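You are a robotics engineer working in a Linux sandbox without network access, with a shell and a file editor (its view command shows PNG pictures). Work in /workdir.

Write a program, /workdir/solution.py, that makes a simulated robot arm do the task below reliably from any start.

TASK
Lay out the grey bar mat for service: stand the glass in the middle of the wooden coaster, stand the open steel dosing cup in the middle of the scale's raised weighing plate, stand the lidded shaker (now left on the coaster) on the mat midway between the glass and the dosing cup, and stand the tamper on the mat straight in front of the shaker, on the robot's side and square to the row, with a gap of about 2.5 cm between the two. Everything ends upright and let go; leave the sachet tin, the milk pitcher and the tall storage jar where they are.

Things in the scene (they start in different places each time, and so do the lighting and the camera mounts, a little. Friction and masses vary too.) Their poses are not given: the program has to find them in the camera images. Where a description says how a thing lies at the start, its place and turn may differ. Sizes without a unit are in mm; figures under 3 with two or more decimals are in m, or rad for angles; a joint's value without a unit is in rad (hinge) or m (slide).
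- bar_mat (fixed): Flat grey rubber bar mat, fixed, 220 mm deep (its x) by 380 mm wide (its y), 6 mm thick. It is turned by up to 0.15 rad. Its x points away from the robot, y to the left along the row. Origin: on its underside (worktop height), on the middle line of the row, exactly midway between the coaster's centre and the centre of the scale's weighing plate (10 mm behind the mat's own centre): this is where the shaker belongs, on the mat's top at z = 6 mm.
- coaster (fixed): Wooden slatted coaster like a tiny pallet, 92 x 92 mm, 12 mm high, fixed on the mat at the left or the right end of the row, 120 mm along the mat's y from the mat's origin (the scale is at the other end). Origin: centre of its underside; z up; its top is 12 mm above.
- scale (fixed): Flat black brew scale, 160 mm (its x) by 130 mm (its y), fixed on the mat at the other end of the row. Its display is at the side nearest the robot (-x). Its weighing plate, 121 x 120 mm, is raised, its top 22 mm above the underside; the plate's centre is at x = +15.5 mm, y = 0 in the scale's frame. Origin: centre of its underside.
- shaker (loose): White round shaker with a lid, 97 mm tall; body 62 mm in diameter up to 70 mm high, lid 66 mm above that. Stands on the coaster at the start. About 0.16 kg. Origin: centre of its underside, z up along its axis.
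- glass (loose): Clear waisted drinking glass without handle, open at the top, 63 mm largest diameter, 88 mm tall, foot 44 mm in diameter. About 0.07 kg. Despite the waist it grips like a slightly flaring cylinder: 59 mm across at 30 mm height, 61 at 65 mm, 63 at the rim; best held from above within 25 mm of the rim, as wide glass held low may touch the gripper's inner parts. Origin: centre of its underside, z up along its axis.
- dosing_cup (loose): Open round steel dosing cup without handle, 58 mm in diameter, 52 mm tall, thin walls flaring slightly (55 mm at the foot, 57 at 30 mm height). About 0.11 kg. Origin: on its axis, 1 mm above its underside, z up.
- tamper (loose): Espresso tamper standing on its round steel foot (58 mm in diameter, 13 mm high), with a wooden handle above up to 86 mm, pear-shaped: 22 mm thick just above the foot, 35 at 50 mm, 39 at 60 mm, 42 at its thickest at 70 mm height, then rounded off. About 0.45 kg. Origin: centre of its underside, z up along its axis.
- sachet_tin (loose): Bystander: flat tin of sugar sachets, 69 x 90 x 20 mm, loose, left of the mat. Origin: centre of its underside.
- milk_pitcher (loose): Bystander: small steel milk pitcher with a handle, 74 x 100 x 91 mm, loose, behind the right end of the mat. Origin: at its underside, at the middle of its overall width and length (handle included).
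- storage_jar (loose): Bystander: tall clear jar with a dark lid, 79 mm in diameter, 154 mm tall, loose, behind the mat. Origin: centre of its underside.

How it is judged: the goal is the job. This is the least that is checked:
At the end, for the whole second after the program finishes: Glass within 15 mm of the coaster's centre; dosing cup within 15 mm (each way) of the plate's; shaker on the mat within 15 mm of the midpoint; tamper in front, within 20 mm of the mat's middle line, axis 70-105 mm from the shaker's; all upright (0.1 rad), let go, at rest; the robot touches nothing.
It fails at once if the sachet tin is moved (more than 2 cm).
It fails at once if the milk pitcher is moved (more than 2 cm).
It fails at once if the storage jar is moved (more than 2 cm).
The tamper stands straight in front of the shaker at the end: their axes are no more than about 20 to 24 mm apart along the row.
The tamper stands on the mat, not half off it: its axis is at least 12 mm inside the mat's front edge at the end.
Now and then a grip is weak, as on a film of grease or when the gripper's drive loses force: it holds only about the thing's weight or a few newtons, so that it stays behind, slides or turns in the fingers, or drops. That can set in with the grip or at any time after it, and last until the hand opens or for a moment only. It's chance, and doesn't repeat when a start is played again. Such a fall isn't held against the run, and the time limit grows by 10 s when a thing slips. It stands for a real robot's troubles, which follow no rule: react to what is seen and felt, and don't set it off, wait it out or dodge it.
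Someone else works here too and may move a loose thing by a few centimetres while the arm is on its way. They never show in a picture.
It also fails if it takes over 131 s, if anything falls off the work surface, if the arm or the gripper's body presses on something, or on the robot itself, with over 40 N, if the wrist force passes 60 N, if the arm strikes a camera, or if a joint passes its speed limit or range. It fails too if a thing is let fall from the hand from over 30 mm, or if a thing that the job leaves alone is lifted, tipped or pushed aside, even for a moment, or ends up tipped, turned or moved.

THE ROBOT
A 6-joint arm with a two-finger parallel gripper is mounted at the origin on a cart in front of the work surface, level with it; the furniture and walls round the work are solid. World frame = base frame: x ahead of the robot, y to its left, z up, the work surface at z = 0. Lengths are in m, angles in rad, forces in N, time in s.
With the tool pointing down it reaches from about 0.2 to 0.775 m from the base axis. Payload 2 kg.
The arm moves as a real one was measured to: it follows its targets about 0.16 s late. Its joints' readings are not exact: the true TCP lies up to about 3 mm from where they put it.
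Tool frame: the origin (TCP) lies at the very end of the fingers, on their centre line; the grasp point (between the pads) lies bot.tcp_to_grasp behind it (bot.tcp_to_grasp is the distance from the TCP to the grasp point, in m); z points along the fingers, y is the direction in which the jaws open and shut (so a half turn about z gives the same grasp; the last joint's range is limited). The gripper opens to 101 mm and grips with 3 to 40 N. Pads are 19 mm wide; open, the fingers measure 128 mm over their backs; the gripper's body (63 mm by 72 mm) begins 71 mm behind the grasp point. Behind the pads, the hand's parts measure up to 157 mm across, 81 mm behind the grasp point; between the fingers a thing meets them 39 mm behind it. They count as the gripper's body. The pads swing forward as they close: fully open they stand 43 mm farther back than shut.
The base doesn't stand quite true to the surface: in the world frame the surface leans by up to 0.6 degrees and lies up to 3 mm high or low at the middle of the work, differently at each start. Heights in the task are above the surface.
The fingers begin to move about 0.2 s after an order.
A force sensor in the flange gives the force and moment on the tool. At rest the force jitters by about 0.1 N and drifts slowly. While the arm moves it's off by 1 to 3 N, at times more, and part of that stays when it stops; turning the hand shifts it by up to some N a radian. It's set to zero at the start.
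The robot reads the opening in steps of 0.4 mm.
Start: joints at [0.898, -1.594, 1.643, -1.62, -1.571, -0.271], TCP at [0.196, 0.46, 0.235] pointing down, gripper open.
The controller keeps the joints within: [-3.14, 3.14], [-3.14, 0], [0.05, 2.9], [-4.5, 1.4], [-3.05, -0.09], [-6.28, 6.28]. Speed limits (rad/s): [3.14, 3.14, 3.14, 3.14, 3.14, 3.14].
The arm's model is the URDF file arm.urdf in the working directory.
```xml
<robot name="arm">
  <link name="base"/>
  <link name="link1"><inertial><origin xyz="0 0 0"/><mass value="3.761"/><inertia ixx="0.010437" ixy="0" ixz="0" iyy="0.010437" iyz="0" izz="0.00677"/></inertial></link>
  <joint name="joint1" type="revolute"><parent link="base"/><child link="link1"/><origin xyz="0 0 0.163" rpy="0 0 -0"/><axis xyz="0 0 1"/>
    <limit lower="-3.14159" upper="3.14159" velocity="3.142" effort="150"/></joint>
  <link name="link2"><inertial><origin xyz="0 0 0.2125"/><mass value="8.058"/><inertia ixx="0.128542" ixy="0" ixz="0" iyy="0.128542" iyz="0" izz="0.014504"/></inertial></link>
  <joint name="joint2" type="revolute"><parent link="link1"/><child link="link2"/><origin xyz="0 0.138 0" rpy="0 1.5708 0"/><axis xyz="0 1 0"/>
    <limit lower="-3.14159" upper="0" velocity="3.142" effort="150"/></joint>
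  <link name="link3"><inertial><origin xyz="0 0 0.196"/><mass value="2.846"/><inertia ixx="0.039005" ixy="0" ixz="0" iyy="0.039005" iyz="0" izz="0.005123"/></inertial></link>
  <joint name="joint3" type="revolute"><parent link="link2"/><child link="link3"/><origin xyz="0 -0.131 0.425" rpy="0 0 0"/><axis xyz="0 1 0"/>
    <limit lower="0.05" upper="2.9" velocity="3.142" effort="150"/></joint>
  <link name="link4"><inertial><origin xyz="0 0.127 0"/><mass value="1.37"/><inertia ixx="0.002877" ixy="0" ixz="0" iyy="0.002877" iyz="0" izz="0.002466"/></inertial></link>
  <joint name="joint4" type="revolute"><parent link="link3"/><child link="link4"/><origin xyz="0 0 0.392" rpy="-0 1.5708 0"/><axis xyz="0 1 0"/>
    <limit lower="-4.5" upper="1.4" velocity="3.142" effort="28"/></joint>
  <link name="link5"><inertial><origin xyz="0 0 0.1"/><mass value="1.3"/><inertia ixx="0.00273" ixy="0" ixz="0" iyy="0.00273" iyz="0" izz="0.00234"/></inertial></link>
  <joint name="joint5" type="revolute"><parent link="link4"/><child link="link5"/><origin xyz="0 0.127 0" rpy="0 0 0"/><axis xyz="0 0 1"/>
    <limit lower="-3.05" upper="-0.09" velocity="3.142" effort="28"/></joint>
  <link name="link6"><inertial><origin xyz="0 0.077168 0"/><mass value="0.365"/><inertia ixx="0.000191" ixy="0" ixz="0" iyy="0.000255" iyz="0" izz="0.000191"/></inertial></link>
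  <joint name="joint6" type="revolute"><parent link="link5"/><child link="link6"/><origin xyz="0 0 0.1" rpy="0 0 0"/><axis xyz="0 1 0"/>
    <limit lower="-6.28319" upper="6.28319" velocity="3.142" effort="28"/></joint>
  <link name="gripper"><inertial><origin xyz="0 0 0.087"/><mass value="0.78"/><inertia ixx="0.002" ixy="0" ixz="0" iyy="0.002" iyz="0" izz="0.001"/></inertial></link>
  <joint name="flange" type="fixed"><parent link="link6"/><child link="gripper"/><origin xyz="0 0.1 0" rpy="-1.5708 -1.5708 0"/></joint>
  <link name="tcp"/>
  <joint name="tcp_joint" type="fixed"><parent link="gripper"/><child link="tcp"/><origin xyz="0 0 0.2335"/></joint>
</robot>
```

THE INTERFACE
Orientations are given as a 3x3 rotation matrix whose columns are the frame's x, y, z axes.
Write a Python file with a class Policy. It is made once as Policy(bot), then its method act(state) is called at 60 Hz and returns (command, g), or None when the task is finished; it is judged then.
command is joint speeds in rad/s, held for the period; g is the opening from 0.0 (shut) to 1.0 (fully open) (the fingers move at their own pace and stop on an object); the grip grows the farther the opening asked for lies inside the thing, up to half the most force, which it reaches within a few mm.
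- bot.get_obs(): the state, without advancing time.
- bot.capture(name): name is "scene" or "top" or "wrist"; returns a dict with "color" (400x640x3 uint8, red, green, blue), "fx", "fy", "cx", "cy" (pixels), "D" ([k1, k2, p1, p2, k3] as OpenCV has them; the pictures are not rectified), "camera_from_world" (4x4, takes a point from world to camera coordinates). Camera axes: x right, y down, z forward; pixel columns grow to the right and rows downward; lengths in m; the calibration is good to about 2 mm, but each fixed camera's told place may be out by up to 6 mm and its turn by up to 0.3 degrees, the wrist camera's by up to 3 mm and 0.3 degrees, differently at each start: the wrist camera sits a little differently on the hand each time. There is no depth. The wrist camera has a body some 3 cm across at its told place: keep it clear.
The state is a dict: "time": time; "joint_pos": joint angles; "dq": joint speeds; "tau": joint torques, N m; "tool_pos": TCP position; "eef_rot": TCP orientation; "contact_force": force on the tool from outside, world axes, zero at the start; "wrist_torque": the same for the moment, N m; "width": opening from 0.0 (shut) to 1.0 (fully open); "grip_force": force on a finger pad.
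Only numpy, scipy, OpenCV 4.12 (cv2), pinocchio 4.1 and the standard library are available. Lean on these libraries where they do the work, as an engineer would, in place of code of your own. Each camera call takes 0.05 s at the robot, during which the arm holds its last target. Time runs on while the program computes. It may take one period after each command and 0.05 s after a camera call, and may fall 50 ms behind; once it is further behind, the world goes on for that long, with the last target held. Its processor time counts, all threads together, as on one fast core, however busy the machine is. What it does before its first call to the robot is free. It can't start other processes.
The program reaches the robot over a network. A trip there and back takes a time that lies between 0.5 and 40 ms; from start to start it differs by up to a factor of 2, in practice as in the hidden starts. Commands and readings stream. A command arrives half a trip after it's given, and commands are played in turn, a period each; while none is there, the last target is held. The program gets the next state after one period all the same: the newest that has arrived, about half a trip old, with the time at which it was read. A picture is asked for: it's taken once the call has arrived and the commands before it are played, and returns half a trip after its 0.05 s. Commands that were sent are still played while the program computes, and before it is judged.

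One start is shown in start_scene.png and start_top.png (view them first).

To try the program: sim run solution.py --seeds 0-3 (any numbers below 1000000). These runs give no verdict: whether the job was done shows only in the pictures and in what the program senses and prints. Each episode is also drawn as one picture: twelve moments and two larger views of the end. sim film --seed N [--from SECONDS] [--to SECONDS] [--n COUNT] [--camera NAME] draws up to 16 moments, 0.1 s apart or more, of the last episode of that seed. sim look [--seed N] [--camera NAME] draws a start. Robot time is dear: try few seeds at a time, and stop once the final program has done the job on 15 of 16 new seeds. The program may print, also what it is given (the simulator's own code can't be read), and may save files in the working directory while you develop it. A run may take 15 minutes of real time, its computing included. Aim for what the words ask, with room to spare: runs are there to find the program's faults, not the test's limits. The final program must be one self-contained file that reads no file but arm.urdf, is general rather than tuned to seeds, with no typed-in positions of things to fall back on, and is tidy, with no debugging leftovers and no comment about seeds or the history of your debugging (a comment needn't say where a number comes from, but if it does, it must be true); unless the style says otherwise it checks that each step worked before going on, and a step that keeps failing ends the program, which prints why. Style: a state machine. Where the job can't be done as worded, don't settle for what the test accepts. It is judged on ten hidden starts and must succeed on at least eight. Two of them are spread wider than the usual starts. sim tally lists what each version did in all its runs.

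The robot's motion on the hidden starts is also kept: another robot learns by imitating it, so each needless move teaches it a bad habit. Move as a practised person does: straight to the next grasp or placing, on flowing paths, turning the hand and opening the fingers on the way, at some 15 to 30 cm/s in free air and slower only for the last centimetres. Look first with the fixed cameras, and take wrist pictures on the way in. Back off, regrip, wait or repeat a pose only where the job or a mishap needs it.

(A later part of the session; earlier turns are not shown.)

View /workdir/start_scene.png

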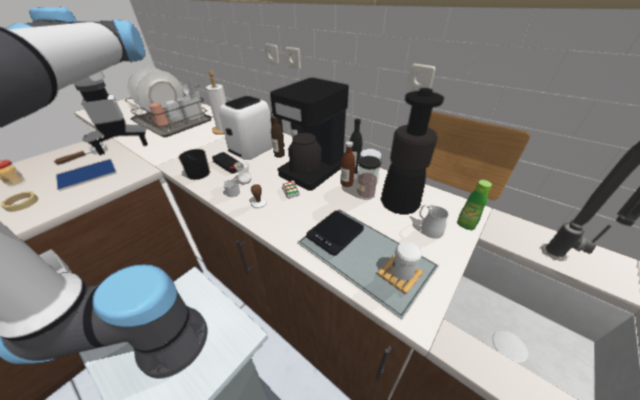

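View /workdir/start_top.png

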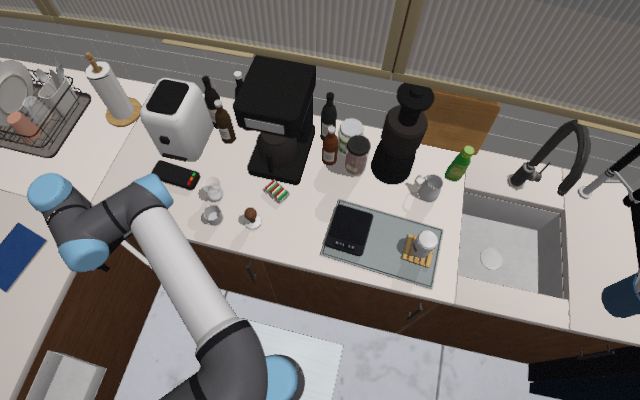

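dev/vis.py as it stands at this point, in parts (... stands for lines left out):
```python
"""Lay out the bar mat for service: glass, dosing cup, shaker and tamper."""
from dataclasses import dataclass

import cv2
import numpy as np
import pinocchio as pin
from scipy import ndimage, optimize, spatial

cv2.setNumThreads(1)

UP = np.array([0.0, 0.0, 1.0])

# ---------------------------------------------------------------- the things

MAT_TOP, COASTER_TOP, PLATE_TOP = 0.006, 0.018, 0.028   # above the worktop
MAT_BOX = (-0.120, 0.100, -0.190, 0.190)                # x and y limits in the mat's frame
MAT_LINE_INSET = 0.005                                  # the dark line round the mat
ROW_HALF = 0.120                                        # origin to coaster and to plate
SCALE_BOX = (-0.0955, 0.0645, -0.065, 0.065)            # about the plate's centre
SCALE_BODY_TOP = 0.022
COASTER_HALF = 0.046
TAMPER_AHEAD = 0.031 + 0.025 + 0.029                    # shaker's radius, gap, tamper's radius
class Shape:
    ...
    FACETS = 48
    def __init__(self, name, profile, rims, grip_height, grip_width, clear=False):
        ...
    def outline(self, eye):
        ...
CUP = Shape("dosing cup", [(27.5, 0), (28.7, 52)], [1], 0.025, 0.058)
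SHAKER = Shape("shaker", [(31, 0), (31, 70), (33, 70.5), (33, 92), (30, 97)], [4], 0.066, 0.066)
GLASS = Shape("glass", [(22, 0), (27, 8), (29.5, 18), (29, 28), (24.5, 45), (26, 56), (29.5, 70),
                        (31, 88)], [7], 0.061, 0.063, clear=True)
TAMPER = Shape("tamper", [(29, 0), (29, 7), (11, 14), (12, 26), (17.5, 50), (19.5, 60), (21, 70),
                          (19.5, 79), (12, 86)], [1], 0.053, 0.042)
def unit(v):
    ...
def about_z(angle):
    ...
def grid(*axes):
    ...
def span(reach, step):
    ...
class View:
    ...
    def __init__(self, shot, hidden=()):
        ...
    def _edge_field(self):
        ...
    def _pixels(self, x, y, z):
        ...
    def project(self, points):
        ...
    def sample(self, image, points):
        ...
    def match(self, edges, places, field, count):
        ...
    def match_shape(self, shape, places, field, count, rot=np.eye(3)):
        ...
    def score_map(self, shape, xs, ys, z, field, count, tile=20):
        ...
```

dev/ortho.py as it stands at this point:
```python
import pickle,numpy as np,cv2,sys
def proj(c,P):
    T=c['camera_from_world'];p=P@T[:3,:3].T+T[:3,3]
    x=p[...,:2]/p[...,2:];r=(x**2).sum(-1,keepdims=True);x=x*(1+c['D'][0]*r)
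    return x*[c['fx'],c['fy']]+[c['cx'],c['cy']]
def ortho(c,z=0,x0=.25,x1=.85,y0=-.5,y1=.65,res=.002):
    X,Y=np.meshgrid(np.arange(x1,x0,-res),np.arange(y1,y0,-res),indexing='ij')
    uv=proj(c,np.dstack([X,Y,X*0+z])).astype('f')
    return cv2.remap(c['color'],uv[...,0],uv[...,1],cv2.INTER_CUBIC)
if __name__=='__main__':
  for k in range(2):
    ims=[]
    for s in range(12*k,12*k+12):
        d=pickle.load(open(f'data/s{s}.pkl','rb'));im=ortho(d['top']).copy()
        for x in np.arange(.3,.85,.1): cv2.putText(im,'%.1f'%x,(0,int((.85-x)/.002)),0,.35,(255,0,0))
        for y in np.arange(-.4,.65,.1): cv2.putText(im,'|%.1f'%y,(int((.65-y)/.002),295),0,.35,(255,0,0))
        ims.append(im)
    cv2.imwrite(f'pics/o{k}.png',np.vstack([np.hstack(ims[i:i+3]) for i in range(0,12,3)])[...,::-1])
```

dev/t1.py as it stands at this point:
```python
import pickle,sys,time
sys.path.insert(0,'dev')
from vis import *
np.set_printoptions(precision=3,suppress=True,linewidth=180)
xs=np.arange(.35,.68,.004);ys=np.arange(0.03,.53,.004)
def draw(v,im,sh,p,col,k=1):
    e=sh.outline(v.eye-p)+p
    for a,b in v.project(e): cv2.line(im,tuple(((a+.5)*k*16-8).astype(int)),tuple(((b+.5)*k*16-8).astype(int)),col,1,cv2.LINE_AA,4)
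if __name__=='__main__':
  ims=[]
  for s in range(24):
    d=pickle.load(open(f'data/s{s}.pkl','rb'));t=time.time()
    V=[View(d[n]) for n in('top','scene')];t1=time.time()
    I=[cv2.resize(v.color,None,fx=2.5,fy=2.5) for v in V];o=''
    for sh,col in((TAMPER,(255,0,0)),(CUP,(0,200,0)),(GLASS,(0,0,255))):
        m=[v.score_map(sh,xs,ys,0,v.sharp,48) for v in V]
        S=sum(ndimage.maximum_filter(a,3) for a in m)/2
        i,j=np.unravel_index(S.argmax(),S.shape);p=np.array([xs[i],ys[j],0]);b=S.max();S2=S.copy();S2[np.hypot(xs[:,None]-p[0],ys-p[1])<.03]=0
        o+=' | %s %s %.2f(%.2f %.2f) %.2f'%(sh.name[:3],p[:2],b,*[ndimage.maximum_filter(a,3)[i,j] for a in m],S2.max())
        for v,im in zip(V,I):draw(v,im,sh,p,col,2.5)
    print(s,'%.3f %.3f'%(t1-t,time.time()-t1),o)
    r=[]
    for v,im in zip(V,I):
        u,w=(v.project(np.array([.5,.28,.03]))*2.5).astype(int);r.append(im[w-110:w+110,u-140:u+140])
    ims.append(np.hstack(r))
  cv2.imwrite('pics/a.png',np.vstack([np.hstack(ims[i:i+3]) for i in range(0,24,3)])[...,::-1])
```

```bash
cd /workdir; cp dev/vis.py solution.py; cat >> solution.py <<'E'


def locate(view, shape, guess, reach, depth=0.008, avoid=()):
    """Find an upright shape near `guess` in a wrist picture; gives its place and the score."""
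    step = 0.01 * np.linalg.norm(view.eye - guess - UP * shape.height)
    places = guess + grid(span(reach, step), span(reach, step), [0.0])
    scores = view.match_shape(shape, places, view.soft, 64)
    scores -= np.linalg.norm(places - guess, axis=1)
    for other in avoid:
        scores[np.hypot(*(places - other)[:, :2].T) < 0.045] = -1
    place = places[scores.argmax()]
    for across, along in ((step, depth), (step / 3, 0.002)):
        ray = view.eye - place - UP * shape.height
        steps = grid(span(across, across / 3), span(across, across / 3), span(along, min(along / 3, 0.002)))
        places = place + steps @ np.array([[1, 0, 0], [0, 1, 0], ray / ray[2]])
        scores = view.match_shape(shape, places, view.sharp, 96)
        place = places[scores.argmax()]
    return place, scores.max()


def box_sides(box):
    """A rectangle's sides, each as (outward normal, distance from the origin, from, to)."""
    x0, x1, y0, y1 = box
    return [((1, 0), x1, y0, y1), ((-1, 0), -x0, y0, y1), ((0, 1), y1, x0, x1), ((0, -1), -y0, x0, x1)]


def side_points(side, z, trim=0.0):
    normal, distance, start, stop = side
    along = np.arange(start + trim, stop - trim + 1e-6, 0.01)
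    return np.c_[np.outer(along, np.abs(normal)[::-1]) + np.multiply(normal, distance), along * 0 + z]


class Mat:
    """The bar mat's pose: first from the fixed cameras, then refined by wrist pictures."""

    DOUBT = np.array([0.005, 0.005, 0.004, 0.01])   # of the first estimate: x, y, z, turn

    def __init__(self, views):
        sides = [side_points(side, MAT_TOP) for side in box_sides(MAT_BOX)]
        border = np.vstack([np.stack([p[:-1], p[1:]], axis=1) for p in sides])

        def search(view, field, places, turns):
            scores = np.array([view.match(border @ about_z(turn).T, places, field, 80) for turn in turns])
            i, j = np.unravel_index(scores.argmax(), scores.shape)
            return np.r_[places[j], turns[i]], scores.max()

        x0, x1, y0, y1 = WORK_AREA
        places = grid(np.arange(x0 + 0.07, x1, 0.008), np.arange(y0 + 0.12, y1 - 0.15, 0.008), [0.0])
        rough, _ = search(views[0], views[0].soft, places, span(0.24, 0.04))
        places = rough[:3] + grid(span(0.021, 0.0015), span(0.021, 0.0015), [0.0])
        fits = [search(view, view.sharp, places, rough[3] + span(0.04, 0.01)) for view in views]
        self.score = min(score for _, score in fits)
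        self.first = self.pose = np.mean([pose for pose, _ in fits], axis=0)
        self.camera_errors = [(pose - self.pose)[:3] for pose, _ in fits]
        patch = grid(span(0.04, 0.01), span(0.04, 0.01), [PLATE_TOP])
        left, right = (np.median(views[0].sample(views[0].grey, self.to_world(patch + [0, y, 0])[None]))
                       for y in (ROW_HALF, -ROW_HALF))
        self.scale_y = ROW_HALF if left < right else -ROW_HALF
        self.scale_box = np.add(SCALE_BOX, [0, 0, self.scale_y, self.scale_y])
        self.coaster_box = np.array([-1, 1, -1, 1]) * COASTER_HALF - [0, 0, self.scale_y, self.scale_y]
        self.sightings = np.empty((0, 8))

    def to_world(self, points):
        return np.asarray(points) @ about_z(self.pose[3]).T + self.pose[:3]

    def to_mat(self, points):
        return (points - self.pose[:3]) @ about_z(self.pose[3])

    def covers(self, box, points, margin=0.0):
        x, y, _ = np.moveaxis(self.to_mat(points), -1, 0)
        return (x > box[0] - margin) & (x < box[1] + margin) & (y > box[2] - margin) & (y < box[3] + margin)

    def support(self, points, margin=0.0):
        """The height of whatever a thing would stand on at these places."""
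        return self.pose[2] + np.select(
            [self.covers(box, points, margin) for box in (self.scale_box, self.coaster_box, MAT_BOX)],
            [PLATE_TOP, COASTER_TOP, MAT_TOP], 0.0)

    def goal(self, shape):
        return self.to_world({CUP: (0, self.scale_y, PLATE_TOP), GLASS: (0, -self.scale_y, COASTER_TOP),
                              SHAKER: (0, 0, MAT_TOP), TAMPER: (-TAMPER_AHEAD, 0, MAT_TOP)}[shape])

    def refine(self, view):
        """Add what a wrist picture shows of the mat's dark line and the scale's outline."""
        line = np.add(MAT_BOX, np.array([1, -1, 1, -1]) * MAT_LINE_INSET)
        eye = self.to_mat(view.eye)
        found = [self._sight(view, side, MAT_TOP, True) for side in box_sides(line)]
        for side in box_sides(self.scale_box):
            z = MAT_TOP if eye[:2] @ side[0] > side[1] else SCALE_BODY_TOP
            found.append(self._sight(view, side, z, False))
        self.sightings = np.vstack([self.sightings, *found])[-400:]
        if not len(self.sightings):
            return
        point, slope, normal = self.sightings[:, 0:2], self.sightings[:, 2:4], self.sightings[:, 4:6]
        distance, level = self.sightings[:, 6:].T

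        def misfit(pose):
            seen = point + slope * (pose[2] - level)[:, None] - pose[:2]
            off = ((seen @ about_z(pose[3])[:2, :2]) * normal).sum(axis=1) - distance
            return np.r_[off / 0.001, (pose - self.first) / self.DOUBT]

        self.pose = optimize.least_squares(misfit, self.pose, loss="soft_l1", x_scale=self.DOUBT,
                                           max_nfev=12, ftol=1e-4).x

    def _sight(self, view, side, z, is_line):
        """Points of one straight edge, found by scanning the picture across it."""
        offsets = span(0.016, 0.0005)
        scans = self.to_world(side_points(side, z, 0.018)[:, None] + np.outer(offsets, [*side[0], 0]))
        grey = view.sample(view.grey, scans)
        inner, middle, outer = grey[:, :-12], grey[:, 6:-6], grey[:, 12:]
        if is_line:
            strength = np.minimum(inner, outer) - middle
        else:
            dark_so_far = np.maximum.accumulate(inner, axis=1) < grey.min(axis=1, keepdims=True) + 0.3
            strength = (grey[:, 8:-4] - grey[:, 4:-8]) * dark_so_far
        good = (strength.max(axis=1) > 0.25) & (view.sample(view.clear, scans).min(axis=1) > 0.99)
        best = strength.argmax(axis=1)
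        if good.any():
            good &= np.abs(best - np.median(best[good])) < 5
        if good.sum() < 4:
            return np.empty((0, 8))
        points = scans[good, best[good] + 6]
        rays = points - view.eye
        return np.c_[points[:, :2], rays[:, :2] / rays[:, 2:],
                     np.tile([*side[0], side[1], self.pose[2]], (len(points), 1))]


def fixed_scores(views, mat, shape, xs, ys, z):
    """How well the two fixed cameras, taken together, show an upright shape at each grid place."""
    total = 0
    for view, (dx, dy, _) in zip(views, mat.camera_errors):
        scores = view.score_map(shape, xs + dx, ys + dy, z, view.sharp, 56)
        if shape is TAMPER:
            handle = grid(xs + dx, ys + dy, [z + 0.068]).reshape(len(xs), len(ys), 3)
            red, _, blue = np.moveaxis(view.sample(view.color, handle).astype(float), -1, 0)
            scores += np.clip((red - blue) / (red + 20) - 0.3, -0.3, 0)
        total = total + 0.7 * ndimage.maximum_filter(scores, 3) + 0.3 * scores
    return total / len(views)


def find_loose(views, mat):
    """The places of the four things at the start, each with its score."""
    x0, x1, y0, y1 = WORK_AREA
    xs, ys = np.arange(x0, x1, 0.004), np.arange(mat.pose[1], y1, 0.004)
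    places = grid(xs, ys, [0.0])
    free = ~mat.covers(MAT_BOX, places, 0.01)
    found = {}
    for shape in (TAMPER, CUP, GLASS):
        scores = fixed_scores(views, mat, shape, xs, ys, 0.0).ravel() * free
        found[shape] = places[scores.argmax()], scores.max()
        free &= np.linalg.norm(places - found[shape][0], axis=1) > 0.055
    x, y, z = mat.goal(GLASS)
    xs, ys = x + span(0.04, 0.004), y + span(0.04, 0.004)
    scores = fixed_scores(views, mat, SHAKER, xs, ys, z).ravel()
    found[SHAKER] = grid(xs, ys, [z])[scores.argmax()], scores.max()
    return found


def find_clutter(views, mat, spots):
    """Dark appliances and the striped sachet tin, as upright posts (x, y, radius, top)."""
    x0, x1, y0, y1 = WORK_AREA
    cell = 0.012
    xs, ys = np.arange(x0 + 0.02, x1 + 0.08, cell), np.arange(y0, y1 + 0.12, cell)
    zs = np.arange(0.005, 0.36, 0.015)
    columns = grid(xs, ys, zs).reshape(-1, len(zs), 3)
    solid = True
    for view in views:
        value = view.sample(view.color, columns).max(axis=2)
        dark = value < 0.4 * np.percentile(value[:, 0], 70)
        solid = solid & (dark | (view.sample(view.clear, columns) < 0.5))
    tops = np.cumprod(solid, axis=1).sum(axis=1) * 0.015
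    red, green, blue = cv2.split(views[0].color.astype(np.float32))
    striped = (red > 1.8 * green + 10) | (green > 1.15 * np.maximum(red, blue) + 10)
    striped = cv2.dilate(striped.astype(np.uint8), np.ones((5, 5), np.uint8))
    feet = columns[:, 0]
    tin = views[0].sample(striped, feet[:, None] + UP * 0.015)[:, 0] > 0
    tops[tin] = np.maximum(tops[tin], 0.035)
    tops[mat.covers(MAT_BOX, feet, 0.015)] = 0
    for spot in spots:
        tops[np.hypot(*(feet - spot)[:, :2].T) < 0.04] = 0
    tops = tops.reshape(len(xs), len(ys))
    rim = ((tops > 0) & (tops > ndimage.minimum_filter(tops, 3))).ravel()
    return np.c_[feet[rim, :2], np.full(rim.sum(), 0.7 * cell), tops.ravel()[rim]]


# ---------------------------------------------------------------- the arm and hand

PERIOD = 1 / 60
FULL_WIDTH = 0.101
FREE_SPEED, TOUCH_SPEED, TURN_SPEED = 0.28, 0.025, 1.4
HIGHEST = 0.18          # of the TCP, so that the wrist stays under the wall cabinets
FACING = np.pi          # the hand's yaw with its camera on the robot's side


def hand_rotation(yaw):
    return about_z(yaw) @ np.diag([1.0, -1.0, -1.0])


def fingertip_lag(width):
    """How far the fingertips stand behind the TCP: they swing on 55 mm links."""
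    return 0.055 * (0.998 - np.sqrt(1 - min(0.0576 + width / 0.11, 0.98) ** 2))


def hand_discs(width):
    """The hand seen from above, as discs (x, y, radius, underside above the TCP)."""
    lag = fingertip_lag(width)
    fingers = [(0, sign * (width / 2 + out), radius, lag + up) for sign in (-1, 1)
               for out, radius, up in ((0.005, 0.011, 0.0), (0.012, 0.018, 0.025))]
    return np.array(fingers + [(0, 0, 0.046, 0.08), (0.082, 0, 0.03, 0.15)])


def hand_hulls(width):
    """Convex point sets, in the tool frame, that cover what the wrist camera sees of the hand."""
    lag, half = fingertip_lag(width), width / 2
    hulls = [grid([-0.034, 0.034], [-0.042, 0.042], [-0.084])]
    for sign in (-1, 1):
        tip = grid([-0.012, 0.012], sign * np.array([half - 0.003, half + 0.016]), [-lag])
        knuckle = grid([-0.016, 0.016], sign * np.array([half - 0.003, half + 0.03]), [-lag - 0.038])
        root = grid([-0.02, 0.02], sign * np.array([0, half + 0.03]), [-0.095])
        hulls += [np.vstack([tip, knuckle]), np.vstack([knuckle, root])]
    return hulls


def gaps(poses, discs, posts):
    """Sideways gaps between each disc of the hand and each post, at each pose (x, y, z, yaw)."""
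    poses, discs, posts = (np.asarray(a, np.float32) for a in (poses, discs, posts))
    cos, sin = np.cos(poses[..., 3:]), np.sin(poses[..., 3:])
    x = poses[..., 0:1] + cos * discs[:, 0] + sin * discs[:, 1]
    y = poses[..., 1:2] + sin * discs[:, 0] - cos * discs[:, 1]
    dx, dy = x[..., None] - posts[:, 0], y[..., None] - posts[:, 1]
    return np.sqrt(dx * dx + dy * dy) - discs[:, 2:3] - posts[:, 2]


def best_yaw(tcp, width, posts, liked):
    """The hand's yaw nearest to `liked` that leaves the open fingers room."""
    yaws = FACING + span(1.5, 0.05)
    discs = hand_discs(width)
    level_with = posts[:, 3] > tcp[2] + discs[:, 3:] - 0.008
    room = np.where(level_with, gaps(np.c_[np.tile(tcp, (len(yaws), 1)), yaws], discs, posts), 1)
    return yaws[np.argmax(np.minimum(room.min(axis=(1, 2)), 0.025) - 0.004 * (yaws - liked) ** 2)]


def taut(along, heights):
    """The heights of a string pulled tight over the given ones."""
    points = np.vstack([np.c_[along, heights], [[along[0], -1], [along[-1], -1]]])
    corners = np.sort(spatial.ConvexHull(points).vertices)[:-2]
    return np.interp(along, along[corners], heights[corners])


def plan_path(start, end, discs, posts, floor, bows, rise, sink, corner):
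    """An arch from one pose to another that passes round or over the posts.

    `floor` gives the least TCP height for an array of poses, `bows` the sideways bends to try.
    The path begins with `rise` straight up and ends with `sink` straight down, and it rounds
    into these over the distance `corner`.
    """
    u = (1 - np.cos(np.linspace(0, np.pi, 33)))[:, None] / 2
    aside = np.array([start[1] - end[1], end[0] - start[0], 0, 0])
    direct = np.linalg.norm(aside) + 1e-6
    bends = grid(bows, bows) @ np.hstack([3 * u * (1 - u) ** 2, 3 * u * u * (1 - u)]).T
    paths = start + u * (end - start) + bends[..., None] * aside / direct
    paths[..., 3] = start[3] + np.minimum(u[:, 0] / 0.85, 1) * (end[3] - start[3])
    nearest, farthest = min(start[0], end[0], WORK_AREA[0] + 0.03), max(start[0], end[0]) + 0.03
    paths = paths[(paths[..., 0].min(axis=1) > nearest - 1e-3) & (paths[..., 0].max(axis=1) < farthest)]
    near = spatial.cKDTree(paths[..., :2].reshape(-1, 2)).query(posts[:, :2])[0] < 0.09 + posts[:, 2]
    posts = posts[near]
    needed = floor(paths)
    for disc in discs:
        tall = posts[posts[:, 3] + 0.02 - disc[3] > needed.min()]
        if len(tall):
            over = np.where(gaps(paths, disc[None], tall)[..., 0, :] < 0.015, tall[:, 3] + 0.02 - disc[3], 0)
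            needed = np.maximum(needed, over.max(axis=2))
    needed = np.minimum(needed, HIGHEST)
    lengths = np.linalg.norm(np.diff(paths[..., :2], axis=1), axis=2).sum(axis=1)
    best = np.argmin(lengths + 1.5 * needed.max(axis=1) + needed.mean(axis=1))
    path, along = paths[best], u[:, 0] * (lengths[best] + 1e-6)
    heights = needed[best].copy()
    ends = (start[2] + rise, end[2] + sink)
    heights[[0, -1]] = np.maximum(heights[[0, -1]], ends)
    heights = taut(u[:, 0], heights)
    for z, distance in zip(ends, (along, along[-1] - along)):
        heights -= np.maximum(heights - z, 0) * (1 - np.sqrt(np.minimum(distance / corner, 1))) ** 2
    blocked = needed[best] > floor(path)
    path[:, 2] = np.where(blocked, np.maximum(heights, needed[best] - 0.008), heights)
    return np.vstack([start, path, end])


class Arm:
    """Follows a queue of hand poses (x, y, z, yaw), smoothed, and gives the joint speeds for it."""

    WINDOW = np.hanning(21)[1:-1] / np.hanning(21).sum()

    def __init__(self, model, state):
        self.model, self.data, self.tcp = model, model.createData(), model.getFrameId("tcp")
        self.joints = np.array(state["joint_pos"], float)
        rot = state["eef_rot"]
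        self.halt(np.r_[state["tool_pos"], np.arctan2(rot[1, 0], rot[0, 0]) % (2 * np.pi)])

    def halt(self, pose=None):
        """Drop the plan and stay at the present target, or go at once to a pose close by."""
        if pose is not None:
            self.pose = np.array(pose)
        self.recent = np.tile(self.pose, (len(self.WINDOW), 1))
        self.queue = self.recent[:0]

    @property
    def lead(self):
        """The pose from which a new plan carries on."""
        return self.recent[-1].copy()

    @property
    def end(self):
        return self.queue[-1].copy() if len(self.queue) else self.lead

    @property
    def done(self):
        return not len(self.queue) and np.ptp(self.recent, axis=0).max() < 1e-5

    def follow(self, path, first_speed, last_speed, creep=0.0):
        """Plan to run along a path, easing in and out; its last `creep` goes at `last_speed`."""
        steps = np.diff(path, axis=0)
        effort = np.r_[0, np.cumsum(np.maximum(np.linalg.norm(steps[:, :3], axis=1),
                                               np.abs(steps[:, 3]) * FREE_SPEED / TURN_SPEED) + 1e-9)]
        at, stops = 0.0, []
        while at < effort[-1]:
            braking = last_speed ** 2 + 2 * 0.35 * max(effort[-1] - creep - at, 0)
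            at += PERIOD * min(FREE_SPEED, np.sqrt(first_speed ** 2 + 2 * 0.6 * at), np.sqrt(braking))
            stops.append(at)
        self.queue = np.column_stack([np.interp(stops, effort, column) for column in path.T])

    def nudge(self, shift):
        """Ease the rest of the plan over by a small shift."""
        queue = np.vstack([self.queue, np.tile(self.end, (max(6 - len(self.queue), 0), 1))])
        share = np.minimum(np.arange(1, len(queue) + 1) / np.clip(len(queue) // 2, 6, 18), 1)
        self.queue = queue + np.outer(share, np.r_[shift, 0])

    def step(self):
        self.recent = np.vstack([self.recent[1:], self.queue[0] if len(self.queue) else self.lead])
        self.queue = self.queue[1:]
        self.pose = self.WINDOW @ self.recent
        joints = self.joints.copy()
        for _ in range(2):
            jacobian = pin.computeFrameJacobian(self.model, self.data, joints, self.tcp,
                                                pin.LOCAL_WORLD_ALIGNED)
            now = pin.updateFramePlacement(self.model, self.data, self.tcp)
            error = np.r_[self.pose[:3] - now.translation,
                          pin.log3(hand_rotation(self.pose[3]) @ now.rotation.T)]
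            joints += np.linalg.solve(jacobian, error)
        speeds = (joints - self.joints) / PERIOD
        speeds /= max(1, np.abs(speeds).max() / 2.5)
        self.joints = self.joints + speeds * PERIOD
        return speeds

    def hulls(self, joints):
        """Convex point sets that cover the arm's links, to mask them in the fixed cameras."""
        pin.framesForwardKinematics(self.model, self.data, np.asarray(joints))
        chain = [frame.translation for frame in list(self.data.oMi)[2:]]
        chain.insert(1, self.data.oMi[2].act(UP * 0.425))
        chain.append(self.data.oMf[self.tcp].translation)
        ball = 0.07 * unit(np.delete(grid(*[[-1, 0, 1]] * 3), 13, axis=0))
        return [np.vstack([a + ball, b + ball]) for a, b in zip(chain, chain[1:])]


# ---------------------------------------------------------------- the job

ORDER = (CUP, SHAKER, GLASS, TAMPER)
JAW_ROOM, SQUEEZE = 0.026, 0.012     # the jaws' opening beyond, and inside, a thing's width
SEEN, SEEN_FROM_AFAR = 0.5, 0.35     # least scores in a wrist picture and in the fixed cameras
CLOSE_ENOUGH = 0.010
MAX_TRIES = 5


class Stuck(Exception):
    """A step keeps failing."""


class Policy:
    """A state machine: each state is a generator that yields once a period and returns the next."""

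    def __init__(self, bot):
        self.model = pin.buildModelFromUrdf("arm.urdf")
        self.bot = bot
        self.state = self.arm = self.mat = self.clutter = self.mount = None
        self.opening = FULL_WIDTH
        self.spots = {}             # where each thing's underside is believed to be
        self.todo = list(ORDER)
        self.thing = None           # the one being fetched or carried
        self.unchecked = None       # the one just set down
        self.hold = None            # the carried thing's underside in the tool frame
        self.held_width = None
        self.tries = dict.fromkeys(ORDER, 0)
        self.machine = self.run()

    def act(self, state):
        self.state = state
        if self.arm is None:
            self.arm = Arm(self.model, state)
        try:
            next(self.machine)
        except StopIteration:
            return None
        return self.arm.step(), min(self.opening / FULL_WIDTH, 1.0)

    def run(self):
        step = self.survey
        try:
            while step:
                step = yield from step()
        except Stuck as why:
            print(f"Giving up: {why}.")
            self.arm.halt()
        else:
            print("The mat is laid out.")

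    # ------------------------------------------------------------ senses

    @property
    def tcp(self):
        return self.state["tool_pos"]

    @property
    def width(self):
        return self.state["width"] * FULL_WIDTH

    @property
    def lift_force(self):
        return self.state["contact_force"][2]

    def fixed_views(self):
        hidden = self.arm.hulls(self.state["joint_pos"])
        return [View(self.bot.capture(name), hidden) for name in ("top", "scene")]

    def wrist_view(self):
        """A wrist picture, and the hand's pose at the moment it was taken."""
        shot = self.bot.capture("wrist")
        hand = pin.SE3(np.linalg.inv(shot["camera_from_world"])) * self.mount
        hidden = [hull @ hand.rotation.T + hand.translation for hull in hand_hulls(self.width)]
        return View(shot, hidden), hand

    def sight(self, view, shape, reach=0.06):
        """Look for a thing round its known place and note where it is; says whether it was seen."""
        others = [spot for other, spot in self.spots.items() if other is not shape]
        guess = np.r_[self.spots[shape][:2], self.mat.support(self.spots[shape])]
        place, score = locate(view, shape, guess, reach, avoid=others)
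        if score > SEEN:
            self.spots[shape] = place
        return score > SEEN

    def sight_neighbours(self, view):
        """Keep track of the waiting things that the picture shows whole."""
        for shape in self.todo:
            top = self.spots[shape] + grid(span(0.03, 0.03), span(0.03, 0.03), [shape.height])
            if shape is not self.thing and view.sample(view.clear, top[None]).mean() > 0.7:
                self.sight(view, shape)

    def posts(self):
        """All that stands in the way, apart from the thing being handled."""
        things = [(*spot[:2], shape.radius, spot[2] + shape.height)
                  for shape, spot in self.spots.items() if shape is not self.thing]
        return np.vstack([things, self.clutter])

    def misplaced(self, shape):
        return np.linalg.norm((self.spots[shape] - self.mat.goal(shape))[:2]) > CLOSE_ENOUGH

    def wait(self, seconds):
        for _ in range(round(seconds / PERIOD)):
            yield

    def finish_move(self):
        while not self.arm.done:
            yield
        yield from self.wait(0.15)

    # ------------------------------------------------------------ plans

    def grasp_point(self):
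        shape = self.thing
        return self.spots[shape] + UP * (shape.grip_height - fingertip_lag(shape.grip_width))

    def plan_approach(self, rise, first_speed):
        """From where the hand is, arch over to the thing and down round it."""
        start, tcp, posts = self.arm.lead, self.grasp_point(), self.posts()
        width = self.thing.grip_width + JAW_ROOM
        end = np.r_[tcp, best_yaw(tcp, width, posts, 0.3 * start[3] + 0.7 * FACING)]
        cruise = min(tcp[2] + 0.11, HIGHEST - 0.02)
        path = plan_path(start, end, hand_discs(width), posts, lambda p: np.full(p.shape[:-1], cruise),
                         [0.0], rise, 0.045, 0.1)
        self.arm.follow(path, first_speed, 0.06)

    def release_point(self, yaw):
        return self.mat.goal(self.thing) - hand_rotation(yaw) @ self.hold

    def plan_carry(self):
        """Carry the thing low, round or over the others, to just above its goal."""
        shape, posts = self.thing, self.posts()
        yaw = best_yaw(self.release_point(FACING), shape.grip_width + JAW_ROOM, posts,
                       FACING + self.mat.pose[3])
        discs = np.vstack([hand_discs(self.width), (*self.hold[:2], shape.radius, -self.hold[2])])

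        def floor(poses):
            return self.mat.support(poses[..., :3], shape.radius + 0.02) + 0.025 + self.hold[2]

        end = np.r_[self.release_point(yaw), yaw]
        path = plan_path(self.arm.lead, end, discs, posts, floor, span(0.16, 0.04), 0.018, 0.015, 0.04)
        self.arm.follow(np.vstack([path, end - [0, 0, 0.012, 0]]), 0.05, TOUCH_SPEED, creep=0.017)

    # ------------------------------------------------------------ states

    def survey(self):
        """Find the mat, the things and the clutter with the fixed cameras."""
        camera = pin.SE3(np.array(self.bot.capture("wrist")["camera_from_world"]))
        self.mount = camera * pin.SE3(np.array(self.state["eef_rot"]), np.array(self.tcp))
        for _ in range(MAX_TRIES):
            views = self.fixed_views()
            self.mat = Mat(views)
            found = find_loose(views, self.mat)
            missing = [shape.name for shape, (_, score) in found.items() if score < SEEN_FROM_AFAR]
            missing += ["mat"] * int(self.mat.score < SEEN_FROM_AFAR)
            if not missing:
                self.spots = {shape: place for shape, (place, _) in found.items()}
                self.clutter = find_clutter(views, self.mat, self.spots.values())
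                return self.approach
            yield
        raise Stuck("the fixed cameras do not show the " + " or the ".join(missing))

    def approach(self):
        """Go to the next thing, looking at it on the way in, until the fingers are round it."""
        shape = self.thing = self.todo[0]
        self.tries[shape] += 1
        if self.tries[shape] > MAX_TRIES:
            raise Stuck(f"the {shape.name} is not in its place after {MAX_TRIES} tries")
        self.plan_approach(0.03 if self.tcp[2] < 0.1 else 0.0, 0.08)
        if self.unchecked:
            clear = self.tcp[2] + 0.04
            while self.tcp[2] < clear:
                yield
            self.check_placed(self.wrist_view()[0])
        self.opening = shape.grip_width + JAW_ROOM

        seen = False
        for across, above in ((0.13, 1.0), (0.03, 1.0), (0.03, 0.07)):
            while not self.arm.done and (np.linalg.norm((self.tcp - self.arm.end[:3])[:2]) > across
                                         or self.tcp[2] - self.arm.end[2] > above):
                yield
            view, _ = self.wrist_view()
            seen = self.sight(view, shape)
            if above > 0.5:
                self.mat.refine(view)
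                self.sight_neighbours(view)
            shift = self.grasp_point() - self.arm.end[:3]
            if above < 0.5 and not seen:
                self.arm.halt()
                return self.search
            if above < 0.5 and np.linalg.norm(shift[:2]) > 0.008:
                self.arm.halt()
                self.plan_approach(0.0, 0.05)
            else:
                self.arm.nudge(shift)
            yield from self.wait(0.1)

        idle = self.lift_force
        while not self.arm.done:
            if self.lift_force - idle > 8:
                print(f"The fingers met something above the {shape.name}.")
                self.arm.halt(np.r_[self.tcp, self.arm.pose[3]])
                return self.search
            yield
        return self.grip

    def grip(self):
        """Close the fingers and check that they hold the thing firmly."""
        shape = self.thing
        self.opening = shape.grip_width - SQUEEZE
        for _ in range(round(1.2 / PERIOD)):
            yield
            if self.state["grip_force"] > 12 and abs(self.width - shape.grip_width) < 0.006:
                self.held_width = self.width
                self.hold = self.state["eef_rot"].T @ (self.spots[shape] - self.tcp) * [1, 0, 1]
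                return self.carry
        print(f"No firm grip on the {shape.name}.")
        return self.search

    def carry(self):
        """Lift the thing, take it to its goal and lower it until it stands."""
        shape = self.thing
        self.plan_carry()
        looks = [0.16, 0.05]
        forces = []
        while not self.arm.done:
            yield
            if self.width < self.held_width - 0.007:
                print(f"The {shape.name} slipped from the fingers.")
                self.spots[shape] = self.tcp + self.state["eef_rot"] @ self.hold
                self.arm.halt()
                return self.search
            yaw = self.arm.end[3]
            aim = self.release_point(yaw)
            across = np.linalg.norm((self.tcp - aim)[:2])
            if looks and across < looks[0] and len(forces) > 30:
                looks.pop(0)
                view, hand = self.wrist_view()
                self.mat.refine(view)
                place, score = locate(view, shape, hand.act(self.hold), 0.012, depth=0.024)
                if score > SEEN:
                    self.hold = hand.actInv(place)
                self.arm.nudge(self.release_point(yaw) - aim)
            forces.append(self.lift_force)
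            if across < 0.008 and len(forces) > 20 and forces[-1] - np.median(forces[-20:-3]) > 3:
                self.arm.halt(np.r_[self.arm.pose[:2], self.tcp[2], self.arm.pose[3]])
                break
        return self.release

    def release(self):
        """Open the fingers round the standing thing."""
        shape = self.thing
        self.spots[shape] = self.tcp + self.state["eef_rot"] @ self.hold
        yield from self.open_fingers()
        self.unchecked = self.todo.pop(0)
        return self.approach if self.todo else self.withdraw

    def open_fingers(self):
        self.opening = self.thing.grip_width + JAW_ROOM
        for _ in range(round(2.0 / PERIOD)):
            yield
            if self.width > self.thing.grip_width + 0.003 and self.state["grip_force"] < 0.5:
                return
        raise Stuck("the fingers do not open")

    def check_placed(self, view):
        shape, self.unchecked = self.unchecked, None
        self.mat.refine(view)
        if not self.sight(view, shape, 0.03) or self.misplaced(shape):
            print(f"The {shape.name} does not stand where it should.")
            self.todo.insert(1, shape)

    def withdraw(self):
        """Rise clear and check the layout."""
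        start = self.arm.lead
        self.arm.follow(np.array([start, np.r_[start[:2], 0.16, start[3]]]), 0.08, 0.08)
        yield from self.finish_move()
        self.check_placed(self.wrist_view()[0])
        self.fixed_views()
        return self.approach if self.todo else None

    def search(self):
        """After a mishap: let go, rise and find the thing again."""
        shape = self.thing
        yield from self.open_fingers()
        start = self.arm.lead
        self.arm.follow(np.array([start, np.r_[start[:2], 0.16, start[3]]]), 0.08, 0.08)
        yield from self.finish_move()
        if not self.sight(self.wrist_view()[0], shape, 0.1):
            raise Stuck(f"the {shape.name} is lost")
        return self.approach
E
python3 - <<'E'
s=open('solution.py').read()
s=s.replace("from dataclasses import dataclass\n\n","")
s=s.replace("MAT_TOP, COASTER_TOP, PLATE_TOP =","WORK_AREA = (0.34, 0.68, -0.55, 0.56)                   # x and y limits of the search\nMAT_TOP, COASTER_TOP, PLATE_TOP =")
open('solution.py','w').write(s)
E
cat > dev/t2.py <<'E'
import pickle,sys,time
sys.path.insert(0,'.');sys.path.insert(0,'dev')
from solution import *
from ortho import ortho
np.set_printoptions(precision=4,suppress=True,linewidth=180)
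M=pin.buildModelFromUrdf('arm.urdf')
ims=[]
for s in range(24):
    d=pickle.load(open(f'data/s{s}.pkl','rb'));t=time.time()
    arm=Arm(M,d['st']);V=[View(d[n],arm.hulls(d['st']['joint_pos'])) for n in('top','scene')]
    mat=Mat(V);t1=time.time();f=find_loose(V,mat);t2=time.time();c=find_clutter(V,mat,[p for p,_ in f.values()])
    print(s,'%.2f %.2f %.2f'%(t1-t,t2-t1,time.time()-t2),mat.pose,'%.2f'%mat.score,mat.camera_errors[0][:2],[round(float(x[1]),2) for x in f.values()],len(c))
    im=ortho(d['top'],y1=.7,y0=-.45).copy();P=lambda p:(int((.7-p[1])/.002),int((.85-p[0])/.002))
    for x in c: cv2.circle(im,P(x),2,(255,int(max(0,255-x[3]*2000)),0),-1)
    for (sh,(p,_)),col in zip(f.items(),((255,0,0),(0,200,0),(0,0,255),(255,0,255))): cv2.circle(im,P(p),15,col,1);cv2.circle(im,P(mat.goal(sh)),3,col,-1)
    ims.append(im)
cv2.imwrite('pics/a.png',np.vstack([np.hstack(ims[i:i+3]) for i in range(0,24,3)])[...,::-1])
E
python3 dev/t2.py
```

View /workdir/pics/a.png

```text
0 0.17 0.26 0.02 [ 0.5358 -0.2045  0.     -0.15  ] 1.18 [ 0.0022 -0.0045] [0.89, 0.97, 0.49, 0.6] 273
1 0.15 0.24 0.02 [ 0.5025 -0.2337  0.     -0.11  ] 1.14 [-0.003   0.0038] [0.86, 0.94, 0.67, 0.59] 307
2 0.14 0.27 0.02 [ 0.5343 -0.2772  0.      0.03  ] 1.16 [ 0.0023 -0.0023] [0.79, 1.02, 0.69, 0.64] 322
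3 0.21 0.37 0.03 [ 0.5095 -0.2662  0.     -0.125 ] 1.13 [ 0.006  -0.0023] [0.62, 0.92, 0.46, 0.57] 296
4 0.19 0.31 0.03 [ 0.557  -0.1485  0.     -0.07  ] 1.16 [-0.0015  0.    ] [0.9, 1.07, 0.59, 0.66] 310
5 0.19 0.34 0.03 [ 0.549  -0.1835  0.     -0.125 ] 1.13 [-0.003  -0.0015] [0.69, 1.11, 0.57, 0.66] 315
6 0.18 0.24 0.02 [ 0.5803 -0.2145  0.     -0.04  ] 1.24 [-0.0008 -0.003 ] [0.93, 0.97, 0.78, 0.61] 291
7 0.19 0.34 0.03 [ 0.5385 -0.227   0.      0.    ] 1.23 [0.0045 0.    ] [0.88, 1.08, 0.56, 0.59] 311
8 0.20 0.29 0.03 [ 0.5335 -0.1172  0.      0.08  ] 1.23 [ 0.0045 -0.0008] [0.86, 1.1, 0.66, 0.63] 304
9 0.18 0.23 0.03 [ 0.5148 -0.0407  0.      0.085 ] 1.27 [-0.0022 -0.0008] [0.83, 1.05, 0.67, 0.6] 284
10 0.18 0.31 0.03 [ 0.4755 -0.156   0.     -0.14  ] 1.00 [0.     0.0045] [0.66, 0.88, 0.72, 0.66] 355
11 0.18 0.30 0.03 [ 0.5418 -0.24    0.     -0.11  ] 1.23 [-0.0023 -0.0015] [0.81, 1.12, 0.72, 0.55] 264
12 0.19 0.29 0.03 [ 0.4878 -0.0875  0.      0.    ] 1.10 [0.0007 0.003 ] [0.78, 1.15, 0.81, 0.69] 301
13 0.19 0.34 0.03 [ 0.5445 -0.23    0.     -0.07  ] 1.21 [ 0.003  -0.0015] [0.88, 1.14, 0.66, 0.66] 294
14 0.18 0.36 0.03 [ 0.5693 -0.2402  0.      0.11  ] 1.29 [0.0007 0.0008] [0.9, 0.81, 0.61, 0.57] 285
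15 0.19 0.32 0.02 [ 0.5088 -0.2032  0.     -0.145 ] 1.09 [0.0022 0.0053] [0.9, 1.1, 0.79, 0.64] 294
16 0.13 0.26 0.03 [ 0.5113 -0.1477  0.     -0.045 ] 1.13 [-0.0038 -0.0008] [0.67, 1.03, 0.64, 0.63] 299
17 0.18 0.31 0.03 [ 0.5525 -0.1927  0.     -0.045 ] 1.28 [-0.0015 -0.0053] [0.97, 1.1, 0.68, 0.62] 287
18 0.19 0.32 0.03 [ 0.5183 -0.1595  0.     -0.13  ] 1.24 [-0.0007  0.0045] [0.92, 1.07, 0.71, 0.59] 281
19 0.19 0.31 0.03 [ 0.5058 -0.1065  0.     -0.13  ] 1.19 [0.0052 0.0045] [0.92, 1.15, 0.67, 0.64] 307
20 0.19 0.38 0.03 [ 0.5178 -0.27    0.      0.005 ] 1.23 [-0.0008 -0.0015] [0.76, 0.8, 0.53, 0.62] 285
21 0.20 0.34 0.03 [ 0.551  -0.1862  0.     -0.12  ] 1.21 [ 0.     -0.0008] [0.84, 1.09, 0.69, 0.67] 298
22 0.21 0.35 0.03 [ 0.5133 -0.2072  0.     -0.115 ] 1.11 [ 0.0007 -0.0053] [0.58, 0.94, 0.53, 0.63] 309
23 0.19 0.37 0.03 [ 0.5393 -0.2495  0.      0.04  ] 1.12 [ 0.0052 -0.003 ] [0.93, 0.96, 0.63, 0.63] 325
```

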